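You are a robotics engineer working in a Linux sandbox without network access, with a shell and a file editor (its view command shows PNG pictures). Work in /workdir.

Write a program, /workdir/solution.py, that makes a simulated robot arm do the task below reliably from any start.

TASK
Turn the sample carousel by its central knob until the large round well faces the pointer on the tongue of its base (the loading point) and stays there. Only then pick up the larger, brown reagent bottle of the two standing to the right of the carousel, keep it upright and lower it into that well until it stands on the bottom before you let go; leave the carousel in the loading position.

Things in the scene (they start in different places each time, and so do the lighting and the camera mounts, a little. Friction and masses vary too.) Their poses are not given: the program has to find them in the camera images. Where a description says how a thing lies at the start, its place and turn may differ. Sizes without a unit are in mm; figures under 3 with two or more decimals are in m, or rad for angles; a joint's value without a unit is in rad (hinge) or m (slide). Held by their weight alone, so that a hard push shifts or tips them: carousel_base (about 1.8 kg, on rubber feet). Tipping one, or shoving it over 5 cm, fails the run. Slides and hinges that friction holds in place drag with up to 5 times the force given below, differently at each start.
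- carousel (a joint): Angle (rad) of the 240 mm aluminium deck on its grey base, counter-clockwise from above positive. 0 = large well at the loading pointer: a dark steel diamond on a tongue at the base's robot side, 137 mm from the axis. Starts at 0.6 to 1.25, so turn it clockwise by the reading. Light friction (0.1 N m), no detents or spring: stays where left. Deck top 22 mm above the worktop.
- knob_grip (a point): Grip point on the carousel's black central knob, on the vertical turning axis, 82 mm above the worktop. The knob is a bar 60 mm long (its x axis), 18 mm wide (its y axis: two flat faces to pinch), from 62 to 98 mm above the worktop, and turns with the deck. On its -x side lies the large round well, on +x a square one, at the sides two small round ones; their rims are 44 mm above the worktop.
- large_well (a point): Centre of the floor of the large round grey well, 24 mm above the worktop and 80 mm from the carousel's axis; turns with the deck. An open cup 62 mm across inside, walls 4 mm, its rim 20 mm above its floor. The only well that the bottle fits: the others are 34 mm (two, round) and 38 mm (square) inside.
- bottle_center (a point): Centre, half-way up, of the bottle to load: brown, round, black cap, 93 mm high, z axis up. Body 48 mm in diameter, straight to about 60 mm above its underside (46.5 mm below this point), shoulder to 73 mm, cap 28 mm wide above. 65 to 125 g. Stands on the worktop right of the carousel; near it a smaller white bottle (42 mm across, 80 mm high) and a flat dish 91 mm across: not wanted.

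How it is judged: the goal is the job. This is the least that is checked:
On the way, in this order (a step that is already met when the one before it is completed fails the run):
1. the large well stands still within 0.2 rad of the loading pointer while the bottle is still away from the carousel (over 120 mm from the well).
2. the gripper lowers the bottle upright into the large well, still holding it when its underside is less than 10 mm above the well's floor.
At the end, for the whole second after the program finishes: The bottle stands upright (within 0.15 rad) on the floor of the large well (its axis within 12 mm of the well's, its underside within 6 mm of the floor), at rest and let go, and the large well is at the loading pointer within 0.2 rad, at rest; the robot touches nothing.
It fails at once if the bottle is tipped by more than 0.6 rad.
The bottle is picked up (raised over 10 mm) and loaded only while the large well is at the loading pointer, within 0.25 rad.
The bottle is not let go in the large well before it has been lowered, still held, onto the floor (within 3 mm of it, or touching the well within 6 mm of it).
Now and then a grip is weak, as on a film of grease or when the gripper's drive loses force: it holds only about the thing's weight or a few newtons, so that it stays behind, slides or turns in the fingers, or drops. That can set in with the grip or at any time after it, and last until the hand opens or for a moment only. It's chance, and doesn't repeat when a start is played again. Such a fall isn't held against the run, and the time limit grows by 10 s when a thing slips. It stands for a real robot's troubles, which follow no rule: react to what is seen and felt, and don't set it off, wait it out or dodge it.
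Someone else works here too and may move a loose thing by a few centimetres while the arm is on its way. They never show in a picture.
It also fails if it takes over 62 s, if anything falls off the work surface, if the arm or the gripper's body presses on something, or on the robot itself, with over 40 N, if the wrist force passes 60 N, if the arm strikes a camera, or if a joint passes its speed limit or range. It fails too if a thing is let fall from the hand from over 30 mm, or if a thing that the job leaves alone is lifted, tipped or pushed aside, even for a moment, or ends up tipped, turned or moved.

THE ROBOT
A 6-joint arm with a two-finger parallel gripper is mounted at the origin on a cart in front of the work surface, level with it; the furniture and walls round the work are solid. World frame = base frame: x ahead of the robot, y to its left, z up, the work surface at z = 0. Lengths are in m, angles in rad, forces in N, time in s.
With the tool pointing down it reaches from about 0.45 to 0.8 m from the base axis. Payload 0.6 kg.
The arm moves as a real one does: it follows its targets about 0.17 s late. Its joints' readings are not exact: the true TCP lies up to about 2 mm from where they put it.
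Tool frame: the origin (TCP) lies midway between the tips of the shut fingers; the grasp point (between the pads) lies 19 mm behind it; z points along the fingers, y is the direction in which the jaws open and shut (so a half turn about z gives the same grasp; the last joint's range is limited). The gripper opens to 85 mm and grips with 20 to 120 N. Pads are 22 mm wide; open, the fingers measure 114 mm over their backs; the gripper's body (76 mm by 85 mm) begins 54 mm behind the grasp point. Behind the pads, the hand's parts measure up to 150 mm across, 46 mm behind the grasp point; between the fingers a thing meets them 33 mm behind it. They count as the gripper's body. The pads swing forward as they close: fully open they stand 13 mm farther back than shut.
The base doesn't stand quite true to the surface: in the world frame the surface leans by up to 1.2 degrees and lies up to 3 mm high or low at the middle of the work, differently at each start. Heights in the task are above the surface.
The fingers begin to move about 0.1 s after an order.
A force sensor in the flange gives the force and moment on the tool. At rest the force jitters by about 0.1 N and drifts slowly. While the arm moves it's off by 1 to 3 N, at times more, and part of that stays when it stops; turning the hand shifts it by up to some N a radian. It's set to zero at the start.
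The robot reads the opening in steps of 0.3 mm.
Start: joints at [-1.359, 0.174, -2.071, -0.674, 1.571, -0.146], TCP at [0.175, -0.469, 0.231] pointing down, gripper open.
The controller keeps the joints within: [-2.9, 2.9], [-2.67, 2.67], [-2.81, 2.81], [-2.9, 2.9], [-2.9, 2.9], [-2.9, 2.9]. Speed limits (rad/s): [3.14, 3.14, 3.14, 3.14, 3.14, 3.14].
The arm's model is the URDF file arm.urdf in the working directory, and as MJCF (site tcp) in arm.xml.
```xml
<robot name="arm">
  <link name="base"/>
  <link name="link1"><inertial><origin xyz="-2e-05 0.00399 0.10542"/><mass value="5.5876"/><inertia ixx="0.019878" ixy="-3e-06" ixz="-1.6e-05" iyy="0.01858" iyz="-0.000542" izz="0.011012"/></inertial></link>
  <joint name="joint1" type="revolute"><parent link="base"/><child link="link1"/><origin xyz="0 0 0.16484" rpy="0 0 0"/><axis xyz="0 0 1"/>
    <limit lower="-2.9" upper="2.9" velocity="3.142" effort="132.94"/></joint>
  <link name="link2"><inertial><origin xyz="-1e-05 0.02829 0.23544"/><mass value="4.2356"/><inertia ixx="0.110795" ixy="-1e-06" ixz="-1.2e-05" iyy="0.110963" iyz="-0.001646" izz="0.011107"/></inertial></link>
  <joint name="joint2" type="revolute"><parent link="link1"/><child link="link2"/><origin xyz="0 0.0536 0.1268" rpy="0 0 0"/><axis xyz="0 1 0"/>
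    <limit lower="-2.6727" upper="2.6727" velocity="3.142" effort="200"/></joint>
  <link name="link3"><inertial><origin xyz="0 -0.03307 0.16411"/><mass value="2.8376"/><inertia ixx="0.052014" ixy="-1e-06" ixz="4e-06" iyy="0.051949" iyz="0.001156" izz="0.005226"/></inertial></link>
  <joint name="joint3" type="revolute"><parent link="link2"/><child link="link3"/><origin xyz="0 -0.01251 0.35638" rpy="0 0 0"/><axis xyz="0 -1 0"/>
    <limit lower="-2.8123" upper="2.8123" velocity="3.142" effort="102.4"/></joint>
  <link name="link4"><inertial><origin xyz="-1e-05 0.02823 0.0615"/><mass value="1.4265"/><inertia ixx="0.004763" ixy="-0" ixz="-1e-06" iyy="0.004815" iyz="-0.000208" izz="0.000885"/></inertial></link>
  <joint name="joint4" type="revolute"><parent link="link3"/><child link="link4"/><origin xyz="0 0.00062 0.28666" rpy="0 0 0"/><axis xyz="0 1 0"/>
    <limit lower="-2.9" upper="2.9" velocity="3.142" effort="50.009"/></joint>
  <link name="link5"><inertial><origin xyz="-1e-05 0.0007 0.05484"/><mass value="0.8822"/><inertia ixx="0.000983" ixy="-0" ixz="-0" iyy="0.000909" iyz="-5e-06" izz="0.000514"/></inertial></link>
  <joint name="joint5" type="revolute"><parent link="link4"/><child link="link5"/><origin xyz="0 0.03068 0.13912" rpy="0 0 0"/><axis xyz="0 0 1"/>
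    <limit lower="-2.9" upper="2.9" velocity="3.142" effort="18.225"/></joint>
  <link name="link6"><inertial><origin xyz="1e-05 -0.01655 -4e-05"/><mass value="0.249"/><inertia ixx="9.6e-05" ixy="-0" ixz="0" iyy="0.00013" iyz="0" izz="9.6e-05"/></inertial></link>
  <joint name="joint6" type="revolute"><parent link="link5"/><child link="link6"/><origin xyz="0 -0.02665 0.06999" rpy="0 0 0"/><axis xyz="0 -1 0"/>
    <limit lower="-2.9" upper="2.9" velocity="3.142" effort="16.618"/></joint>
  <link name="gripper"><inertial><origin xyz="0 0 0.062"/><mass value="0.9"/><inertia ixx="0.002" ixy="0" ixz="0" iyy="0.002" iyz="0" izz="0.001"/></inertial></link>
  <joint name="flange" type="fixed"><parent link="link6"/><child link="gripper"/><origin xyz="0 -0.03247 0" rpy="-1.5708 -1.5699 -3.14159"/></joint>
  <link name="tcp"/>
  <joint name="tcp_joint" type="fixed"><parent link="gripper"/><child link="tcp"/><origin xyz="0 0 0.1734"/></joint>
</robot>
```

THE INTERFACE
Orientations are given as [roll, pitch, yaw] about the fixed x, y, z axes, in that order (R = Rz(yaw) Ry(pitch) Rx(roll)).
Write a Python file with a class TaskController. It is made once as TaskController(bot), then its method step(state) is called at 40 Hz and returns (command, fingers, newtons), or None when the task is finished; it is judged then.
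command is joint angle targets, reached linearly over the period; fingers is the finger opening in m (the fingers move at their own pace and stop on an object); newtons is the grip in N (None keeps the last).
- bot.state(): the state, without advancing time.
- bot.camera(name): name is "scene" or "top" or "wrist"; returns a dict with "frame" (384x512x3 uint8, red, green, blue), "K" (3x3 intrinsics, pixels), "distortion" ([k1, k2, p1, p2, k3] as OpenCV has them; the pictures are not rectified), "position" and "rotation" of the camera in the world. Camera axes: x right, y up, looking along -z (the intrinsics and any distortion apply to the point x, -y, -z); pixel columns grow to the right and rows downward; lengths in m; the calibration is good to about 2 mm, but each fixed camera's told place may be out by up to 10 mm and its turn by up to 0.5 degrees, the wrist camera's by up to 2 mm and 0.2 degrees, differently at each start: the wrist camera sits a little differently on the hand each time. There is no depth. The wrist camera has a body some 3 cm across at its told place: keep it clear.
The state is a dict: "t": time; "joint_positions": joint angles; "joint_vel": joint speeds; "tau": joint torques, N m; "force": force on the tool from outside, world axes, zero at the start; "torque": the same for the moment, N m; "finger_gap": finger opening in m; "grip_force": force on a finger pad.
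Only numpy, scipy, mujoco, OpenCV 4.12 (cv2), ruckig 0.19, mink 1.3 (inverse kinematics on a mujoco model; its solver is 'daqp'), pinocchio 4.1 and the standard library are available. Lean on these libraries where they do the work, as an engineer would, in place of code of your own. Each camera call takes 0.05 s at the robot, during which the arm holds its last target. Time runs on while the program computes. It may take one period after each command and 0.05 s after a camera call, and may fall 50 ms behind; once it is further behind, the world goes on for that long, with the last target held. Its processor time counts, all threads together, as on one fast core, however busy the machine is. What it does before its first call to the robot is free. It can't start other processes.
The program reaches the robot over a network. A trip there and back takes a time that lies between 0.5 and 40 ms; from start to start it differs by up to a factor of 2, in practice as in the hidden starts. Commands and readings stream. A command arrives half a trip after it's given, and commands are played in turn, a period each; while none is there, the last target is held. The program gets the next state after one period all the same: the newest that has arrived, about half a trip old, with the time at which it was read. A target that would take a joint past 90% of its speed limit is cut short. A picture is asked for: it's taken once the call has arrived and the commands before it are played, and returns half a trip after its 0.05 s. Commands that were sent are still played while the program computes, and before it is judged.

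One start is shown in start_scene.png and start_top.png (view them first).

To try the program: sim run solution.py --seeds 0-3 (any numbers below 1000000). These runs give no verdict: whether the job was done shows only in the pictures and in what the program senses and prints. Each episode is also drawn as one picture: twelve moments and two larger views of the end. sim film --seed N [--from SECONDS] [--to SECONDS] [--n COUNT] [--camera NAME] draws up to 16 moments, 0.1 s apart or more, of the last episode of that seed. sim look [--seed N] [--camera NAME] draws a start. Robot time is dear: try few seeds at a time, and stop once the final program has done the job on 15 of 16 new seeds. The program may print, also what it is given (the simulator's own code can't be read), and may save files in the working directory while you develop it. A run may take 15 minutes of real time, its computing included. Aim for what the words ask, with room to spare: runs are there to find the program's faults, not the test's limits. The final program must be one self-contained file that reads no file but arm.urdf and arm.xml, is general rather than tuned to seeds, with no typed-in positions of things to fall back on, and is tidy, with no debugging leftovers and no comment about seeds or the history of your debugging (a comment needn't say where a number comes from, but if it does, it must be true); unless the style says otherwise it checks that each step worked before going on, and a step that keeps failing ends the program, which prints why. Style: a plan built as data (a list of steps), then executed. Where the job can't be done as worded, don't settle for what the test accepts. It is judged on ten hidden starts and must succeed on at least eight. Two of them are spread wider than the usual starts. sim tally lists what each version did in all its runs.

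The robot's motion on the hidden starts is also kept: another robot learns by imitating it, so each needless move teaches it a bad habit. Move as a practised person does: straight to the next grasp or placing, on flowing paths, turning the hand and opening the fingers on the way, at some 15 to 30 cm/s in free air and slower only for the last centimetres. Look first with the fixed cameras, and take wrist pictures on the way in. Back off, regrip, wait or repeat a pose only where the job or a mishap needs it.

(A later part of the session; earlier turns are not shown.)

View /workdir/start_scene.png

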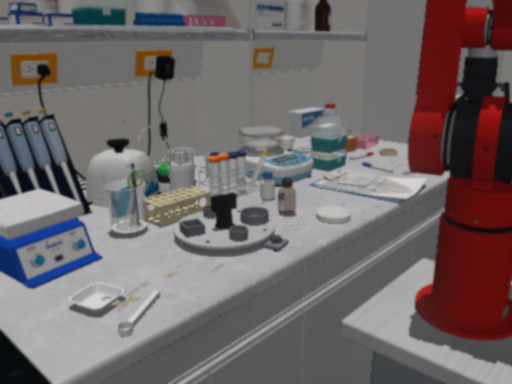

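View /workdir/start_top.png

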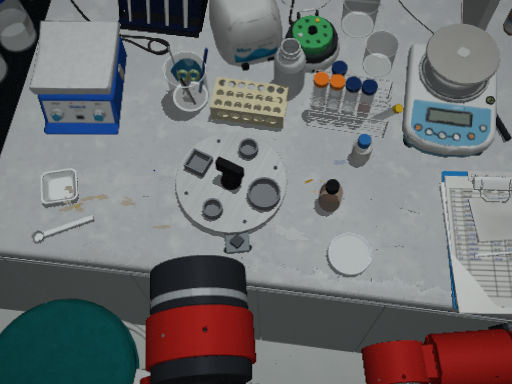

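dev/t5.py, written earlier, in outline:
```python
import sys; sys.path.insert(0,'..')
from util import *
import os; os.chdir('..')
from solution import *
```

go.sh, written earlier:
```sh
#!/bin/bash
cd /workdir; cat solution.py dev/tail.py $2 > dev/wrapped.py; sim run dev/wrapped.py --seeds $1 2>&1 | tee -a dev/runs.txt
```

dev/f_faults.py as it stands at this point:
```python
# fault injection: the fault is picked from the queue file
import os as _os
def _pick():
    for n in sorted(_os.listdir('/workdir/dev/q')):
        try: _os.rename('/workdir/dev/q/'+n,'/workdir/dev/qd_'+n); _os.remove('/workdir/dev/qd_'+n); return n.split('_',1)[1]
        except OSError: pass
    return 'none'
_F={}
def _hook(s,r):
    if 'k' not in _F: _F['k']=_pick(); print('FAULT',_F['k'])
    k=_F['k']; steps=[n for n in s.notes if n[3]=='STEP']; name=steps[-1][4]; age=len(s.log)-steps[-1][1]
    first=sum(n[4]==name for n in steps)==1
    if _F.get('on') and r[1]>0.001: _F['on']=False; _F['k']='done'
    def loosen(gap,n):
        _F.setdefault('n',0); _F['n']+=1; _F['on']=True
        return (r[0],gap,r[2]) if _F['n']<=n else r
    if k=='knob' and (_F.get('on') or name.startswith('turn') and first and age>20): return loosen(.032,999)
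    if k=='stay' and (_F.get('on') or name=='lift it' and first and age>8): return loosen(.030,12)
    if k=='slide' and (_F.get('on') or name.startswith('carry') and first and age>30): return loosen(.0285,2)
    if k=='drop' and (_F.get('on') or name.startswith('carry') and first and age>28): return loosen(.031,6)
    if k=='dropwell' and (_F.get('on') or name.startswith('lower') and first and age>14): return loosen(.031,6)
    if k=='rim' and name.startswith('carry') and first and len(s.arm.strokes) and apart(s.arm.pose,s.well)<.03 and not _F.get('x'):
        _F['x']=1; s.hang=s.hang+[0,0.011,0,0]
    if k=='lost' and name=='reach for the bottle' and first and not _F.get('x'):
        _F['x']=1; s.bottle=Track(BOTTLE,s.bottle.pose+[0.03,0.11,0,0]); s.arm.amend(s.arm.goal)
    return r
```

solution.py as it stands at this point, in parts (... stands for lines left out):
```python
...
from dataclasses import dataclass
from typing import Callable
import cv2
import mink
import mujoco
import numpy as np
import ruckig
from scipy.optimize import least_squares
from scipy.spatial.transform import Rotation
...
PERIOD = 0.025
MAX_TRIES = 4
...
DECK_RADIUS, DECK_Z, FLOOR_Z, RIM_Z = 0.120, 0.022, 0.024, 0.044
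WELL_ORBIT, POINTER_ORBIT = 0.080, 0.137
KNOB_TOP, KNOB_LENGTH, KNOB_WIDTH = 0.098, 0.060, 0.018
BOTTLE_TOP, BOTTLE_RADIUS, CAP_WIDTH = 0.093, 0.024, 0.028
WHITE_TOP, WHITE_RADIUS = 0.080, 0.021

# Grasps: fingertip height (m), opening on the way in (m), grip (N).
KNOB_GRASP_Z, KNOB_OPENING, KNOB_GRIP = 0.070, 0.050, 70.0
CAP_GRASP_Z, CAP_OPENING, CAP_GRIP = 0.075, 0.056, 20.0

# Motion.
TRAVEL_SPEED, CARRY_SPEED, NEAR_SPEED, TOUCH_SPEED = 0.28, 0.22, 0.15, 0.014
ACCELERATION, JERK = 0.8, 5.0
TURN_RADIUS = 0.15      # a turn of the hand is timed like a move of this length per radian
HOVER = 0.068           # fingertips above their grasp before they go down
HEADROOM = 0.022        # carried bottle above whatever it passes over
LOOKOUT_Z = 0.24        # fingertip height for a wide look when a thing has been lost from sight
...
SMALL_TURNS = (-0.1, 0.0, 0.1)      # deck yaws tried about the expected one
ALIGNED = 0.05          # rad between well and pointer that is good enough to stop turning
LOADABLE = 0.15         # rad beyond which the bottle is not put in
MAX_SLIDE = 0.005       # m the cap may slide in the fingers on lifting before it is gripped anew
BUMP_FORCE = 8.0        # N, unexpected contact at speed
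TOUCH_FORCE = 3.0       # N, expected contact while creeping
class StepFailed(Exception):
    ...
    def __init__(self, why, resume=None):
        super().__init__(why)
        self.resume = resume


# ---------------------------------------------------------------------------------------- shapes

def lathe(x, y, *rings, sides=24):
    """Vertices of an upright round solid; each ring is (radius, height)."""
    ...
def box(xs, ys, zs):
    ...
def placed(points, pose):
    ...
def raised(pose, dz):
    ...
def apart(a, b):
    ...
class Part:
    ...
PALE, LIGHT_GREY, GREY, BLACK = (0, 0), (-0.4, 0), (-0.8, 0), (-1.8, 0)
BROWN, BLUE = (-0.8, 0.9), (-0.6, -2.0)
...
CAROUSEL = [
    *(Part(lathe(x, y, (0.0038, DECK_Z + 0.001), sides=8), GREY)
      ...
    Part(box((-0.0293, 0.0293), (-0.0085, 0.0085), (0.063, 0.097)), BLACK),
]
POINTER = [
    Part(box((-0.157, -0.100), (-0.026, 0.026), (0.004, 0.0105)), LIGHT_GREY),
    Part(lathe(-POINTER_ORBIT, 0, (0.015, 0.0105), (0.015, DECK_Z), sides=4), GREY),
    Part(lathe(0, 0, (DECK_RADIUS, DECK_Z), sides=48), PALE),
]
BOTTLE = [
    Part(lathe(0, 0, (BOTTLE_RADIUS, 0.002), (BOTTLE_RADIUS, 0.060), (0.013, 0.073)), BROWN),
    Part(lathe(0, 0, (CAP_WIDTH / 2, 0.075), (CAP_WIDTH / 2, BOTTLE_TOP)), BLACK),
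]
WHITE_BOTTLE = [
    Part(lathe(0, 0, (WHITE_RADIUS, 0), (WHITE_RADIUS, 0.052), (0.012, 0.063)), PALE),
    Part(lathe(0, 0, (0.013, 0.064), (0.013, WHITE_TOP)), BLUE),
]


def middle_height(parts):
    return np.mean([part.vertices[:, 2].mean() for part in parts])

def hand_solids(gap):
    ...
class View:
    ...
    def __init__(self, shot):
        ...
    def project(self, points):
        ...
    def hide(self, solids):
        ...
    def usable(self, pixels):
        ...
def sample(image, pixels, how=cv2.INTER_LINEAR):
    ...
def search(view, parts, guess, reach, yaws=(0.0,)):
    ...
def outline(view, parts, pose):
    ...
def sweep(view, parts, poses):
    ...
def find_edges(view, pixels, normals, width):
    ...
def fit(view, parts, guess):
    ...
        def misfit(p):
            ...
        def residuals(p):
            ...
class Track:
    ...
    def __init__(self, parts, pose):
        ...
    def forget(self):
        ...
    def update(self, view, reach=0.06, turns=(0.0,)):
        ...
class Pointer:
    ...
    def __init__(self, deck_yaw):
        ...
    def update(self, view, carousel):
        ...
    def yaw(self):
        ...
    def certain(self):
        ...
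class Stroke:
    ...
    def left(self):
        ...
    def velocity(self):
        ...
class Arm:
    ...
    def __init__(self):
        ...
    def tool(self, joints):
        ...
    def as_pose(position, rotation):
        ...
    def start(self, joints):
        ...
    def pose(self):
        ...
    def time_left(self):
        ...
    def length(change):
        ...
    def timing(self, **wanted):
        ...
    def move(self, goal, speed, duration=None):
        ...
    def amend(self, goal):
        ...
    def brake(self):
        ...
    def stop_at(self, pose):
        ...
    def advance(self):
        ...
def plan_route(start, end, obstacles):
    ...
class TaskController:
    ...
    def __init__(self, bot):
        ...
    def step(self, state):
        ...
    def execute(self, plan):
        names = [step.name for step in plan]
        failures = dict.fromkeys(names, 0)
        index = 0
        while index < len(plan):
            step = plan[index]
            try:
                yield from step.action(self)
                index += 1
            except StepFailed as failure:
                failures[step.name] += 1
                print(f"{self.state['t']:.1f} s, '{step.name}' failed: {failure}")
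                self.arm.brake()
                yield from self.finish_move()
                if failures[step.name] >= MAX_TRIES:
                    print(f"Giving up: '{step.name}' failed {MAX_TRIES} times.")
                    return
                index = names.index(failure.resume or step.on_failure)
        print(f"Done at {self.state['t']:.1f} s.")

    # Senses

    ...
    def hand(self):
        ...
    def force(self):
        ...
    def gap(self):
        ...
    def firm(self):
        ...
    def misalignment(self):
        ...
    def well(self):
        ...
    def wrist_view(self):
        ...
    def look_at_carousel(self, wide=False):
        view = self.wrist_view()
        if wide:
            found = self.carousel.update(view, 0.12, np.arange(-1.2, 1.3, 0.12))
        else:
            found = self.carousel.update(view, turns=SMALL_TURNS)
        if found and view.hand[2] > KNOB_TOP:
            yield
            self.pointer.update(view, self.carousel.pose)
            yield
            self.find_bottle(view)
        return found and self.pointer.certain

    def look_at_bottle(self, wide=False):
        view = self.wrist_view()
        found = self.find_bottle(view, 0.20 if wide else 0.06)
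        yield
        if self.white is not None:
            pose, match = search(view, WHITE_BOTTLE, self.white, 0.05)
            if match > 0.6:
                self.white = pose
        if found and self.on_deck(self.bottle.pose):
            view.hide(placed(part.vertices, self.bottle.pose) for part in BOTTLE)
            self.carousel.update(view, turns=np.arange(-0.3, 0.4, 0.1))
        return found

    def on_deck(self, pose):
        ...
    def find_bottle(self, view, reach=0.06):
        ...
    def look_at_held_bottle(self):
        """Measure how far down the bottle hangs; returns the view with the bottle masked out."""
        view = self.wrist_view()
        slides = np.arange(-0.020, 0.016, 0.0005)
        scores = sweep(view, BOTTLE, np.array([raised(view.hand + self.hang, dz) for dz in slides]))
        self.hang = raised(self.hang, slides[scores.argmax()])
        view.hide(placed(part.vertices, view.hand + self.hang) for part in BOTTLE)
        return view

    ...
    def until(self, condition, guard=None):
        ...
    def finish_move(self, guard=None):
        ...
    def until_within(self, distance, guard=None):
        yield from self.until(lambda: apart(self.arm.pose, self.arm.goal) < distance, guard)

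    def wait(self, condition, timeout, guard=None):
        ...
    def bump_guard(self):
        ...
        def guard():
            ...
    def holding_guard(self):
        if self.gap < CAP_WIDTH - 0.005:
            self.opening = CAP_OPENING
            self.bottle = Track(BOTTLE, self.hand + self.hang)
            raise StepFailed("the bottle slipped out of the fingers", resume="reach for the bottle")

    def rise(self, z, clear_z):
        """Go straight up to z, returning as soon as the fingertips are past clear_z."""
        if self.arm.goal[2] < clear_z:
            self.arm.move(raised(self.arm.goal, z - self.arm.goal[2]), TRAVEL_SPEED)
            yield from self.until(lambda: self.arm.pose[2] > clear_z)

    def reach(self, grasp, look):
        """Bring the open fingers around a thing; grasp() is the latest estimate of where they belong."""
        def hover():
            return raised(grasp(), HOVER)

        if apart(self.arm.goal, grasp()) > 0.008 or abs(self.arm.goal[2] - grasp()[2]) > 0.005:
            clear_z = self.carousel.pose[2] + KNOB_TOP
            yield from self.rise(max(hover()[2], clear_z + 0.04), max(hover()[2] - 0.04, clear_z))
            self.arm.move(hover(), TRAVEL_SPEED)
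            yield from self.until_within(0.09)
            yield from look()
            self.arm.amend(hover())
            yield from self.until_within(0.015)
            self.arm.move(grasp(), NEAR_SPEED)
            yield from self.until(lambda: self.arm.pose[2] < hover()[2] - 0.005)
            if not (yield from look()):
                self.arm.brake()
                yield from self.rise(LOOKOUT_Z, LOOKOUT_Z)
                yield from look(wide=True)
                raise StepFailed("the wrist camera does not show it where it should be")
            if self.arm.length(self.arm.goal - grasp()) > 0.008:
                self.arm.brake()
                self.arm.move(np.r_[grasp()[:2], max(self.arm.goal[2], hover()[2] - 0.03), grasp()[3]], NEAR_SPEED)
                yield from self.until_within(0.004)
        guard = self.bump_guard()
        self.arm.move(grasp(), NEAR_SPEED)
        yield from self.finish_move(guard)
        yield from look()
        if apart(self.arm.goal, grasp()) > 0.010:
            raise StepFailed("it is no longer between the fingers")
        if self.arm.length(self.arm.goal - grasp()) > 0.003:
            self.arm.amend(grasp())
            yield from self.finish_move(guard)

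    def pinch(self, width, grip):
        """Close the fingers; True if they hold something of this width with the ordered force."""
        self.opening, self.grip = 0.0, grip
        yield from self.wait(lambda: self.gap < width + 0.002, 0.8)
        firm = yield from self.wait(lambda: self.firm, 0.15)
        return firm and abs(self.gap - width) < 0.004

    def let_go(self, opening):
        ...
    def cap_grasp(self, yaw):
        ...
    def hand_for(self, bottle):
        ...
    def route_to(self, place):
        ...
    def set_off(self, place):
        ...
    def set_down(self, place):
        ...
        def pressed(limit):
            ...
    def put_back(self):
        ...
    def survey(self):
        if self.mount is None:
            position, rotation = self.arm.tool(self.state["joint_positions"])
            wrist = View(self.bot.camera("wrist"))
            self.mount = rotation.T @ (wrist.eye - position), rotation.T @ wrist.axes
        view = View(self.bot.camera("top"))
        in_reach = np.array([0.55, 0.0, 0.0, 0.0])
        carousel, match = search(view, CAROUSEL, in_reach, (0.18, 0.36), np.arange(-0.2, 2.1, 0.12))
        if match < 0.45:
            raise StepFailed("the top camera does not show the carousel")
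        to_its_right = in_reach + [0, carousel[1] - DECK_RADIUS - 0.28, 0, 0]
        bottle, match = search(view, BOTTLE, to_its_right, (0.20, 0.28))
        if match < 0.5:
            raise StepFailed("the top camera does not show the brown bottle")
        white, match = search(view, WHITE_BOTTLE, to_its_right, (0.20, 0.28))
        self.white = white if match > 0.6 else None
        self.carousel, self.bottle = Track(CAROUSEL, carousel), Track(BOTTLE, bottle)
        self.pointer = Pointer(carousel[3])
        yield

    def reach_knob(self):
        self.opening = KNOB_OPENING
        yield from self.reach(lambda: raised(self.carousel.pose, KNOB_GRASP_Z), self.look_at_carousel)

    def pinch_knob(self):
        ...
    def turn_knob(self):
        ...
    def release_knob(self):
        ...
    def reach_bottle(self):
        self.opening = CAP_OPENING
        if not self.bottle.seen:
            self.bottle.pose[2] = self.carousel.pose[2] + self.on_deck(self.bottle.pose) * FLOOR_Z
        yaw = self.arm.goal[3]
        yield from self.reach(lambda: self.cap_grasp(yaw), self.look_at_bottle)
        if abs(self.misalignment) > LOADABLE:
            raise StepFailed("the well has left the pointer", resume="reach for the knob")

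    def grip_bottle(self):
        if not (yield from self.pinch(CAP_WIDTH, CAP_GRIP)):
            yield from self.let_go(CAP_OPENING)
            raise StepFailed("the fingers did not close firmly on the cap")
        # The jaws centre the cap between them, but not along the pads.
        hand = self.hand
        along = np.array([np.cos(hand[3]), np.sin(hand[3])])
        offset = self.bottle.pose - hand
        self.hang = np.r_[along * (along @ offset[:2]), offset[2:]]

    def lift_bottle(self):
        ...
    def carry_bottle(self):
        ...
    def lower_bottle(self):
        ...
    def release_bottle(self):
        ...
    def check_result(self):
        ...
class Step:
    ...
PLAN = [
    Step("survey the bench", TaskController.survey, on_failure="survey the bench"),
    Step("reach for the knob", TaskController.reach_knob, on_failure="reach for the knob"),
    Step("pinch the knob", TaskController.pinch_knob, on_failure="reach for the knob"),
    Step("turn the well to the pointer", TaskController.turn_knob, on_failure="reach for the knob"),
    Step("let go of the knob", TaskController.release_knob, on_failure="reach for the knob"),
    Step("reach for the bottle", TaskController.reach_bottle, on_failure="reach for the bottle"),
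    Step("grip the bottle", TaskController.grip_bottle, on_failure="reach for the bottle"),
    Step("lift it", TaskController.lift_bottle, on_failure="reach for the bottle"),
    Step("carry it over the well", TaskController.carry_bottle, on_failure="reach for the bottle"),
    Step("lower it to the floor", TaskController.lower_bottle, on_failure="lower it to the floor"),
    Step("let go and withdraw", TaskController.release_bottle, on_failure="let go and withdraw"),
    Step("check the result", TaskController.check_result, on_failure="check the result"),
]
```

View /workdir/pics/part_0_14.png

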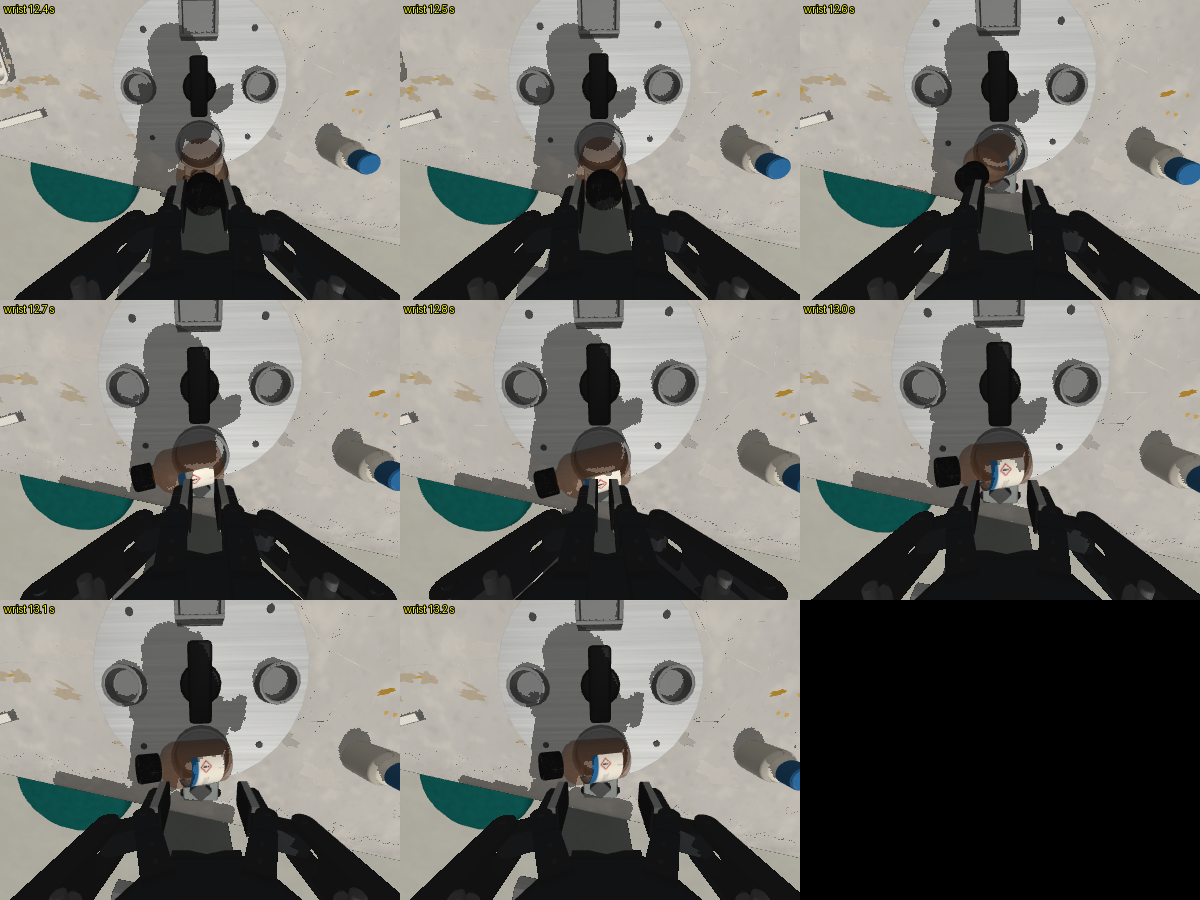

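```bash
cd /workdir; python - <<'E'
s=open('solution.py').read()
def rep(a,b):
    global s
    assert s.count(a)==1,a
    s=s.replace(a,b)
def between(a,b,new):
    global s
    i=s.index(a);j=s.index(b,i); s=s[:i]+new+s[j:]
rep('0.075, 0.056, 20.0','0.0765, 0.056, 20.0')
rep('''        self.resume = resume

''','''        self.resume = resume


class JobFailed(Exception):
    """Something has happened that trying again cannot mend."""

''')
rep('''                index = names.index(failure.resume or step.on_failure)
''','''                index = names.index(failure.resume or step.on_failure)
            except JobFailed as failure:
                print(f"Giving up at '{step.name}': {failure}")
                return
''')
rep('''        slides = np.arange(-0.020, 0.016, 0.0005)
        scores = sweep(view, BOTTLE, np.array([raised(view.hand + self.hang, dz) for dz in slides]))
        self.hang = raised(self.hang, slides[scores.argmax()])
''','''        hangs = np.array([np.r_[self.hang[:2], -z, 0.0] for z in np.arange(0.068, BOTTLE_TOP + 0.003, 0.0005)])
        scores = sweep(view, [CAP], view.hand + hangs)
        if scores.max() > 2.0:
            self.hang = hangs[scores.argmax()]
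''')
rep('''BOTTLE = [
    Part(lathe(0, 0, (BOTTLE_RADIUS, 0.002), (BOTTLE_RADIUS, 0.060), (0.013, 0.073)), BROWN),
    Part(lathe(0, 0, (CAP_WIDTH / 2, 0.075), (CAP_WIDTH / 2, BOTTLE_TOP)), BLACK),
]''','''CAP = Part(lathe(0, 0, (CAP_WIDTH / 2, 0.075), (CAP_WIDTH / 2, BOTTLE_TOP)), BLACK)
BOTTLE = [Part(lathe(0, 0, (BOTTLE_RADIUS, 0.002), (BOTTLE_RADIUS, 0.060), (0.013, 0.073)), BROWN), CAP]''')
rep('"""Measure how far down the bottle hangs; returns','"""Measure from its cap how far down the bottle hangs; returns')
rep("lambda: apart(self.arm.pose, self.arm.goal) < distance","lambda: np.linalg.norm((self.arm.goal - self.arm.pose)[:3]) < distance")
rep('''            self.bottle = Track(BOTTLE, self.hand + self.hang)
''','''            self.bottle = Track(BOTTLE, self.hand + self.hang)
            if self.arm.goal[2] < self.hand[2] - 0.003:     # the closing fingers must not come down on it
                self.arm.stop_at(raised(self.hand, 0.005))
''')
between('    def reach(self','    def pinch(','''    def look_around(self, look, what):
        """Back up for a wide view of a thing that is not where it should be."""
        self.arm.brake()
        yield from self.rise(LOOKOUT_Z, LOOKOUT_Z)
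        for _ in range(MAX_TRIES):
            if (yield from look(wide=True)):
                return
            yield from self.wait(lambda: False, 0.3)
        raise JobFailed(f"{what} is nowhere to be seen")

    def reach(self, grasp, look, what, seen):
        """Bring the open fingers around a thing; grasp() is the latest estimate of where they belong."""
        def hover():
            return raised(grasp(), HOVER)

        def fingers_open():
            return self.gap > self.opening - 0.015

        if not (seen and apart(self.arm.goal, grasp()) < 0.008 and self.arm.goal[2] < grasp()[2] + 0.015):
            clear_z = self.carousel.pose[2] + KNOB_TOP
            yield from self.rise(max(hover()[2], clear_z + 0.04), max(hover()[2] - 0.04, clear_z))
            self.arm.move(hover(), TRAVEL_SPEED)
            yield from self.until_within(0.09)
            yield from look()
            self.arm.amend(hover())
            yield from self.until_within(0.015)
            yield from self.wait(fingers_open, 1.0)
            descent_from = self.arm.goal[2]
            self.arm.move(grasp(), NEAR_SPEED)
            yield from self.until(lambda: self.arm.pose[2] < descent_from - 0.005 and self.hand[2] > clear_z)
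            if not (yield from look()):
                yield from self.look_around(look, what)
                raise StepFailed(f"{what} was not where it was expected")
            if self.arm.length(self.arm.goal - grasp()) > 0.008:
                self.arm.brake()
                self.arm.move(np.r_[grasp()[:2], max(self.arm.goal[2], hover()[2] - 0.03), grasp()[3]], NEAR_SPEED)
                yield from self.until_within(0.004)
        guard = self.bump_guard()
        self.arm.move(grasp(), NEAR_SPEED)
        yield from self.finish_move(guard)
        yield from look()
        if apart(self.arm.goal, grasp()) > 0.010:
            raise StepFailed("it is no longer between the fingers")
        if self.arm.length(self.arm.goal - grasp()) > 0.003:
            self.arm.amend(grasp())
            yield from self.finish_move(guard)

'''.replace(" and self.hand[2] > clear_z)",")"))
rep('''        self.arm.brake()
        if apart(self.arm.goal + self.hang, self.bottle.pose) > 0.02:''','''        self.arm.brake()
        yield from self.wait(lambda: not self.arm.strokes and abs(self.hand[2] - self.arm.goal[2]) < 0.002,
                             0.8, self.holding_guard)
        self.look_at_held_bottle()
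        if apart(self.arm.goal + self.hang, self.bottle.pose) > 0.02:''')
rep("KNOB_GRASP_Z), self.look_at_carousel)",'KNOB_GRASP_Z), self.look_at_carousel,\n                              "the carousel with its pointer", self.carousel.seen)')
rep("self.cap_grasp(yaw), self.look_at_bottle)",'self.cap_grasp(yaw), self.look_at_bottle,\n                              "the upright bottle", self.bottle.seen)')
rep('''        view = self.wrist_view()
        if not self.carousel.update(view, 0.02, np.arange(-0.2, 0.9, 0.1)):
            yield from self.rise(LOOKOUT_Z, LOOKOUT_Z)
            if not (yield from self.look_at_carousel(wide=True)):
                raise StepFailed("the wrist camera does not show the carousel")
''','''        if not self.carousel.update(self.wrist_view(), 0.02, np.arange(-0.2, 0.9, 0.1)):
            yield from self.look_around(self.look_at_carousel, "the carousel")
''')
rep("offset[:2]), offset[2:]]","offset[:2]), offset[2], 0.0]")
open('solution.py','w').write(s)
t=open('dev/f_faults.py').read()
t=t.replace("""    if k=='rim' and name.startswith('carry') and first and len(s.arm.strokes) and apart(s.arm.pose,s.well)<.03 and not _F.get('x'):
        _F['x']=1; s.hang=s.hang+[0,0.011,0,0]""","""    _F['off']=k=='rim' and first and name[:5] in('carry','lower')
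    if k=='liftslide' and (_F.get('on') or name=='lift it' and first and age>9): return loosen(.0285,2)
    if k=='droplow' and (_F.get('on') or name.startswith('lower') and first and s.hand[2]+s.hang[2]-s.well[2]<.024): return loosen(.031,3)""")
t+='''
_w=_TC.well.fget
_TC.well=property(lambda s:_w(s)+[0,.011*_F.get('off',0),0,0])
'''
open('dev/f_faults.py','w').write(t)
E
cd dev; cat > t6.py <<'E'
from t5 import *
for f in sorted(glob.glob('data/run*')):
    log,pics,notes,V=views(f)
    tr=[n for n in notes if n[3]=='track' and n[4]=='car']
    top=View(pics[1]); c,m=search(top,CAROUSEL,np.array([.55,0,0,0]),(.18,.36),np.arange(-.2,2.1,.12)); c2,sp=fit(top,CAROUSEL,c)
    o=[]
    for v,pose in [(top,c2)]+[(V[n[2]-2],np.array(n[6])/[1e3,1e3,1e3,1]) for n in tr[:2]]:
        p=Pointer(c[3]); p.update(v,pose); o.append('%6.3f %4.1f/%3.1f'%(p.yaw,p.scores.max(),p.scores[np.abs(p.yaws-p.yaw)>.08].max()))
    b,mb=search(top,BOTTLE,np.array([.55,c[1]-.4,0,0]),(.2,.28));w,mw=search(top,WHITE_BOTTLE,np.array([.55,c[1]-.4,0,0]),(.2,.28))
    top.hide([placed(p.vertices*[1.5,1.5,1.1],b) for p in BOTTLE]); _,m2=search(top,BOTTLE,np.array([.55,c[1]-.4,0,0]),(.2,.28))
    print(f[-10:],'m %.2f sp %.2f z %.3f | bottle %.2f/%.2f white %.2f|'%(m,sp,c2[2],mb,m2,mw),' | '.join(o))
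E
python t6.py
```

```text
276106.pkl m 0.64 sp 0.77 z -0.002 | bottle 0.84/0.37 white 0.90|  0.314  6.0/2.1 |  0.314  7.5/2.0 |  0.314  4.2/2.5
278302.pkl m 0.79 sp 0.89 z 0.002 | bottle 0.77/0.36 white 0.93| -0.350  5.2/1.0 | -0.342  5.6/1.7 | -0.334  6.5/2.3
384412.pkl m 0.64 sp 0.77 z -0.002 | bottle 0.84/0.37 white 0.90|  0.314  6.0/2.1 |  0.314  7.1/2.6 |  0.306  1.2/1.2
386053.pkl m 0.77 sp 0.76 z -0.000 | bottle 0.79/0.38 white 0.90|  0.066  5.9/1.4 |  0.058  5.5/1.4 |  0.266  0.6/0.5
392326.pkl m 0.78 sp 0.91 z -0.006 | bottle 0.74/0.32 white 0.86| -0.302  5.8/1.6 | -0.294  8.6/2.7 | -0.294  6.3/2.1
397442.pkl m 0.68 sp 0.83 z 0.001 | bottle 0.83/0.45 white 0.85| -0.286  4.7/1.3 | -0.286  7.5/2.9 | -0.286  6.4/2.1
415355.pkl m 0.79 sp 0.87 z -0.003 | bottle 0.81/0.35 white 0.83| -0.158  5.0/0.8 | -0.158  8.6/2.7 | -0.670  1.8/1.3
418315.pkl m 0.79 sp 0.83 z 0.000 | bottle 0.83/0.44 white 0.84| -0.086  4.6/0.8 | -0.086  7.3/1.8 | -0.086  7.3/2.7
422731.pkl m 0.76 sp 0.91 z 0.003 | bottle 0.82/0.39 white 0.88| -0.190  5.3/1.5 | -0.190  9.0/2.8 | -0.198  2.6/1.1
439439.pkl m 0.76 sp 0.83 z -0.001 | bottle 0.86/0.36 white 0.89|  0.194  6.2/1.7 |  0.202  9.8/2.7 |  0.202  8.5/2.9
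643207.pkl m 0.82 sp 0.94 z -0.002 | bottle 0.78/0.35 white 0.90| -0.246  4.7/1.4 | -0.246  5.8/2.3 | -0.238  1.9/1.7
645234.pkl m 0.77 sp 0.94 z -0.000 | bottle 0.79/0.38 white 0.86| -0.222  5.0/1.3 | -0.222  6.6/1.6 | -0.230  2.4/1.4
654272.pkl m 0.80 sp 0.89 z 0.003 | bottle 0.78/0.39 white 0.88| -0.174  4.1/0.9 | -0.174  6.9/2.5 |  0.026  0.8/0.6
670111.pkl m 0.69 sp 0.91 z -0.005 | bottle 0.75/0.44 white 0.87| -0.326  1.5/0.7 | -0.334  4.7/1.6 | -0.446  0.9/0.7
680273.pkl m 0.79 sp 0.93 z -0.002 | bottle 0.81/0.38 white 0.90|  0.258  2.6/0.7 |  0.250  6.1/1.9 |  0.258  2.8/1.6
680615.pkl m 0.82 sp 0.78 z 0.000 | bottle 0.80/0.38 white 0.78| -0.318  3.3/0.4 | -0.302  5.5/2.2 | -0.302  3.4/1.4
684925.pkl m 0.81 sp 0.79 z -0.001 | bottle 0.82/0.39 white 0.87| -0.102  3.6/0.0 | -0.102  9.2/2.8 | -0.110  4.2/2.4
```

```bash
cd /workdir; python - <<'E'
s=open('solution.py').read()
def rep(a,b):
    global s
    assert s.count(a)==1,a
    s=s.replace(a,b)
rep('''        carousel, match = search(view, CAROUSEL, in_reach, (0.18, 0.36), np.arange(-0.2, 2.1, 0.12))
        if match < 0.45:
''','''        carousel, _ = search(view, CAROUSEL, in_reach, (0.18, 0.36), np.arange(-0.2, 2.1, 0.12))
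        carousel, match = search(view, CAROUSEL, carousel, 0.02, carousel[3] + np.arange(-0.12, 0.13, 0.06))
        if match < 0.5:
''')
rep('''        self.pointer = Pointer(carousel[3])
''','''        self.pointer = Pointer(carousel[3])
        self.pointer.update(view, fit(view, CAROUSEL, carousel)[0])
''')
open('solution.py','w').write(s)
E
cd dev; cat > t7.py <<'E'
from t5 import *
import pickle
tops=[pickle.load(open(f,'rb'))['top'] for f in sorted(glob.glob('data/cap*'))]
for t in tops:
    top=View(t); ys=np.arange(-.2,2.1,.12); W=np.array([.55,0,0,0])
    c,m=search(top,CAROUSEL,W,(.18,.36),ys); c1,m1=search(top,CAROUSEL,c,.02,c[3]+np.arange(-.12,.13,.06))
    # dark occluder over the robot-side 60 mm of the deck
    o=dict(t); o['frame']=t['frame'].copy(); cv2.fillConvexPoly(o['frame'],top.project(box((c[0]-.25,c[0]-.07),(c[1]-.09,c[1]+.09),(.02,))[[0,1,3,2]]).astype('i4'),(25,25,28))
    vo=View(o); c2,m2=search(vo,CAROUSEL,W,(.18,.36),ys); c2,m3=search(vo,CAROUSEL,c2,.02,c2[3]+np.arange(-.12,.13,.06))
    top.hide([placed(lathe(0,0,(.12,0),(.12,.1)),c)]); _,mf=search(top,CAROUSEL,W,(.18,.36),ys)
    print('%.2f %.2f false %.2f | occluded %.2f %.2f'%(m,m1,mf,m2,m3),(c2-c1)*[1e3,1e3,1,10])
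E
python t7.py; cd ..; touch dev/q/1_stay dev/q/2_liftslide dev/q/3_rim dev/q/4_droplow; dev/go.sh 17-20 dev/f_faults.py
```

```text
0.64 0.67 false 0.48 | occluded 0.41 0.43 [0. 0. 0. 0.]
0.68 0.72 false 0.41 | occluded 0.43 0.46 [0. 0. 0. 0.]
0.77 0.81 false 0.24 | occluded 0.39 0.42 [0. 0. 0. 0.]
0.79 0.83 false 0.57 | occluded 0.56 0.58 [   9.3 -260.8    0.    -3.6]
0.78 0.81 false 0.30 | occluded 0.46 0.46 [ 0.   0.   0.  -0.6]
0.79 0.81 false 0.47 | occluded 0.47 0.47 [ -23.3 -270.1    0.    17.4]
0.79 0.82 false 0.38 | occluded 0.38 0.37 [  32.6 -279.4    0.    10.2]
0.76 0.78 false 0.43 | occluded 0.49 0.52 [0. 0. 0. 0.]
0.76 0.78 false 0.29 | occluded 0.44 0.45 [0. 0. 0. 0.]
0.78 0.80 false 0.40 | occluded 0.45 0.47 [0. 0. 0. 0.]
0.82 0.83 false 0.37 | occluded 0.45 0.43 [-153.7    0.     0.     0.6]
0.69 0.69 false 0.36 | occluded 0.50 0.51 [-4.7  0.   0.  -0.6]
seed 17: ran (18.92 s, 0.3 s of it while the program computed)
  peaks (forces smoothed over 0.04 s; joint_speed as a share of its limit): {'wrist_N': 8.08, 'joint_speed': 0.32}
  printed:
    FAULT droplow
    11.8 s, 'lift it' failed: the grip on the cap is weak
    Done at 17.5 s.
    /workdir/data/run_1799224896072.pkl misalign 0.007 pointer 14.6/3.9 bottle-well [ 0.4 -2.4 -2.1]
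seed 18: ran (19.16 s, 0.12 s of it while the program computed)
  peaks (forces smoothed over 0.04 s; joint_speed as a share of its limit): {'wrist_N': 15.51, 'joint_speed': 0.32}; upsets: ['reagent_bottle was moved 35 mm at 8.2 s']
  printed:
    FAULT stay
    10.7 s, 'lift it' failed: the bottle slipped out of the fingers
    Done at 17.9 s.
    /workdir/data/run_1799224902727.pkl misalign 0.010 pointer 16.4/4.2 bottle-well [ 1.1  0.1 -2.4]
seed 19: ran (23.62 s, 0.15 s of it while the program computed)
  peaks (forces smoothed over 0.04 s; joint_speed as a share of its limit): {'wrist_N': 20.19, 'joint_speed': 0.32}
  printed:
    FAULT rim
    16.7 s, 'lower it to the floor' failed: the bottle met the well's rim
    Done at 22.3 s.
    /workdir/data/run_1799224911381.pkl misalign -0.008 pointer 5.8/2.0 bottle-well [ 2.8 -0.6 -0.1]
seed 20: ran (18.11 s, 0.21 s of it while the program computed)
  peaks (forces smoothed over 0.04 s; joint_speed as a share of its limit): {'wrist_N': 16.65, 'joint_speed': 0.32}; upsets: ['reagent_bottle was moved 26 mm at 1.6 s']
  printed:
    FAULT liftslide
    11.2 s, 'lift it' failed: the grip on the cap is weak
    Done at 16.8 s.
    /workdir/data/run_1799224896021.pkl misalign 0.013 pointer 8.0/2.9 bottle-well [ 1.5 -0.1 -2.2]
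seed 17 drawn, picture: /workdir/pics/film_36_17.png
seed 18 drawn, picture: /workdir/pics/film_36_18.png
seed 19 drawn, picture: /workdir/pics/film_36_19.png
seed 20 drawn, picture: /workdir/pics/film_36_20.png
4 run
```

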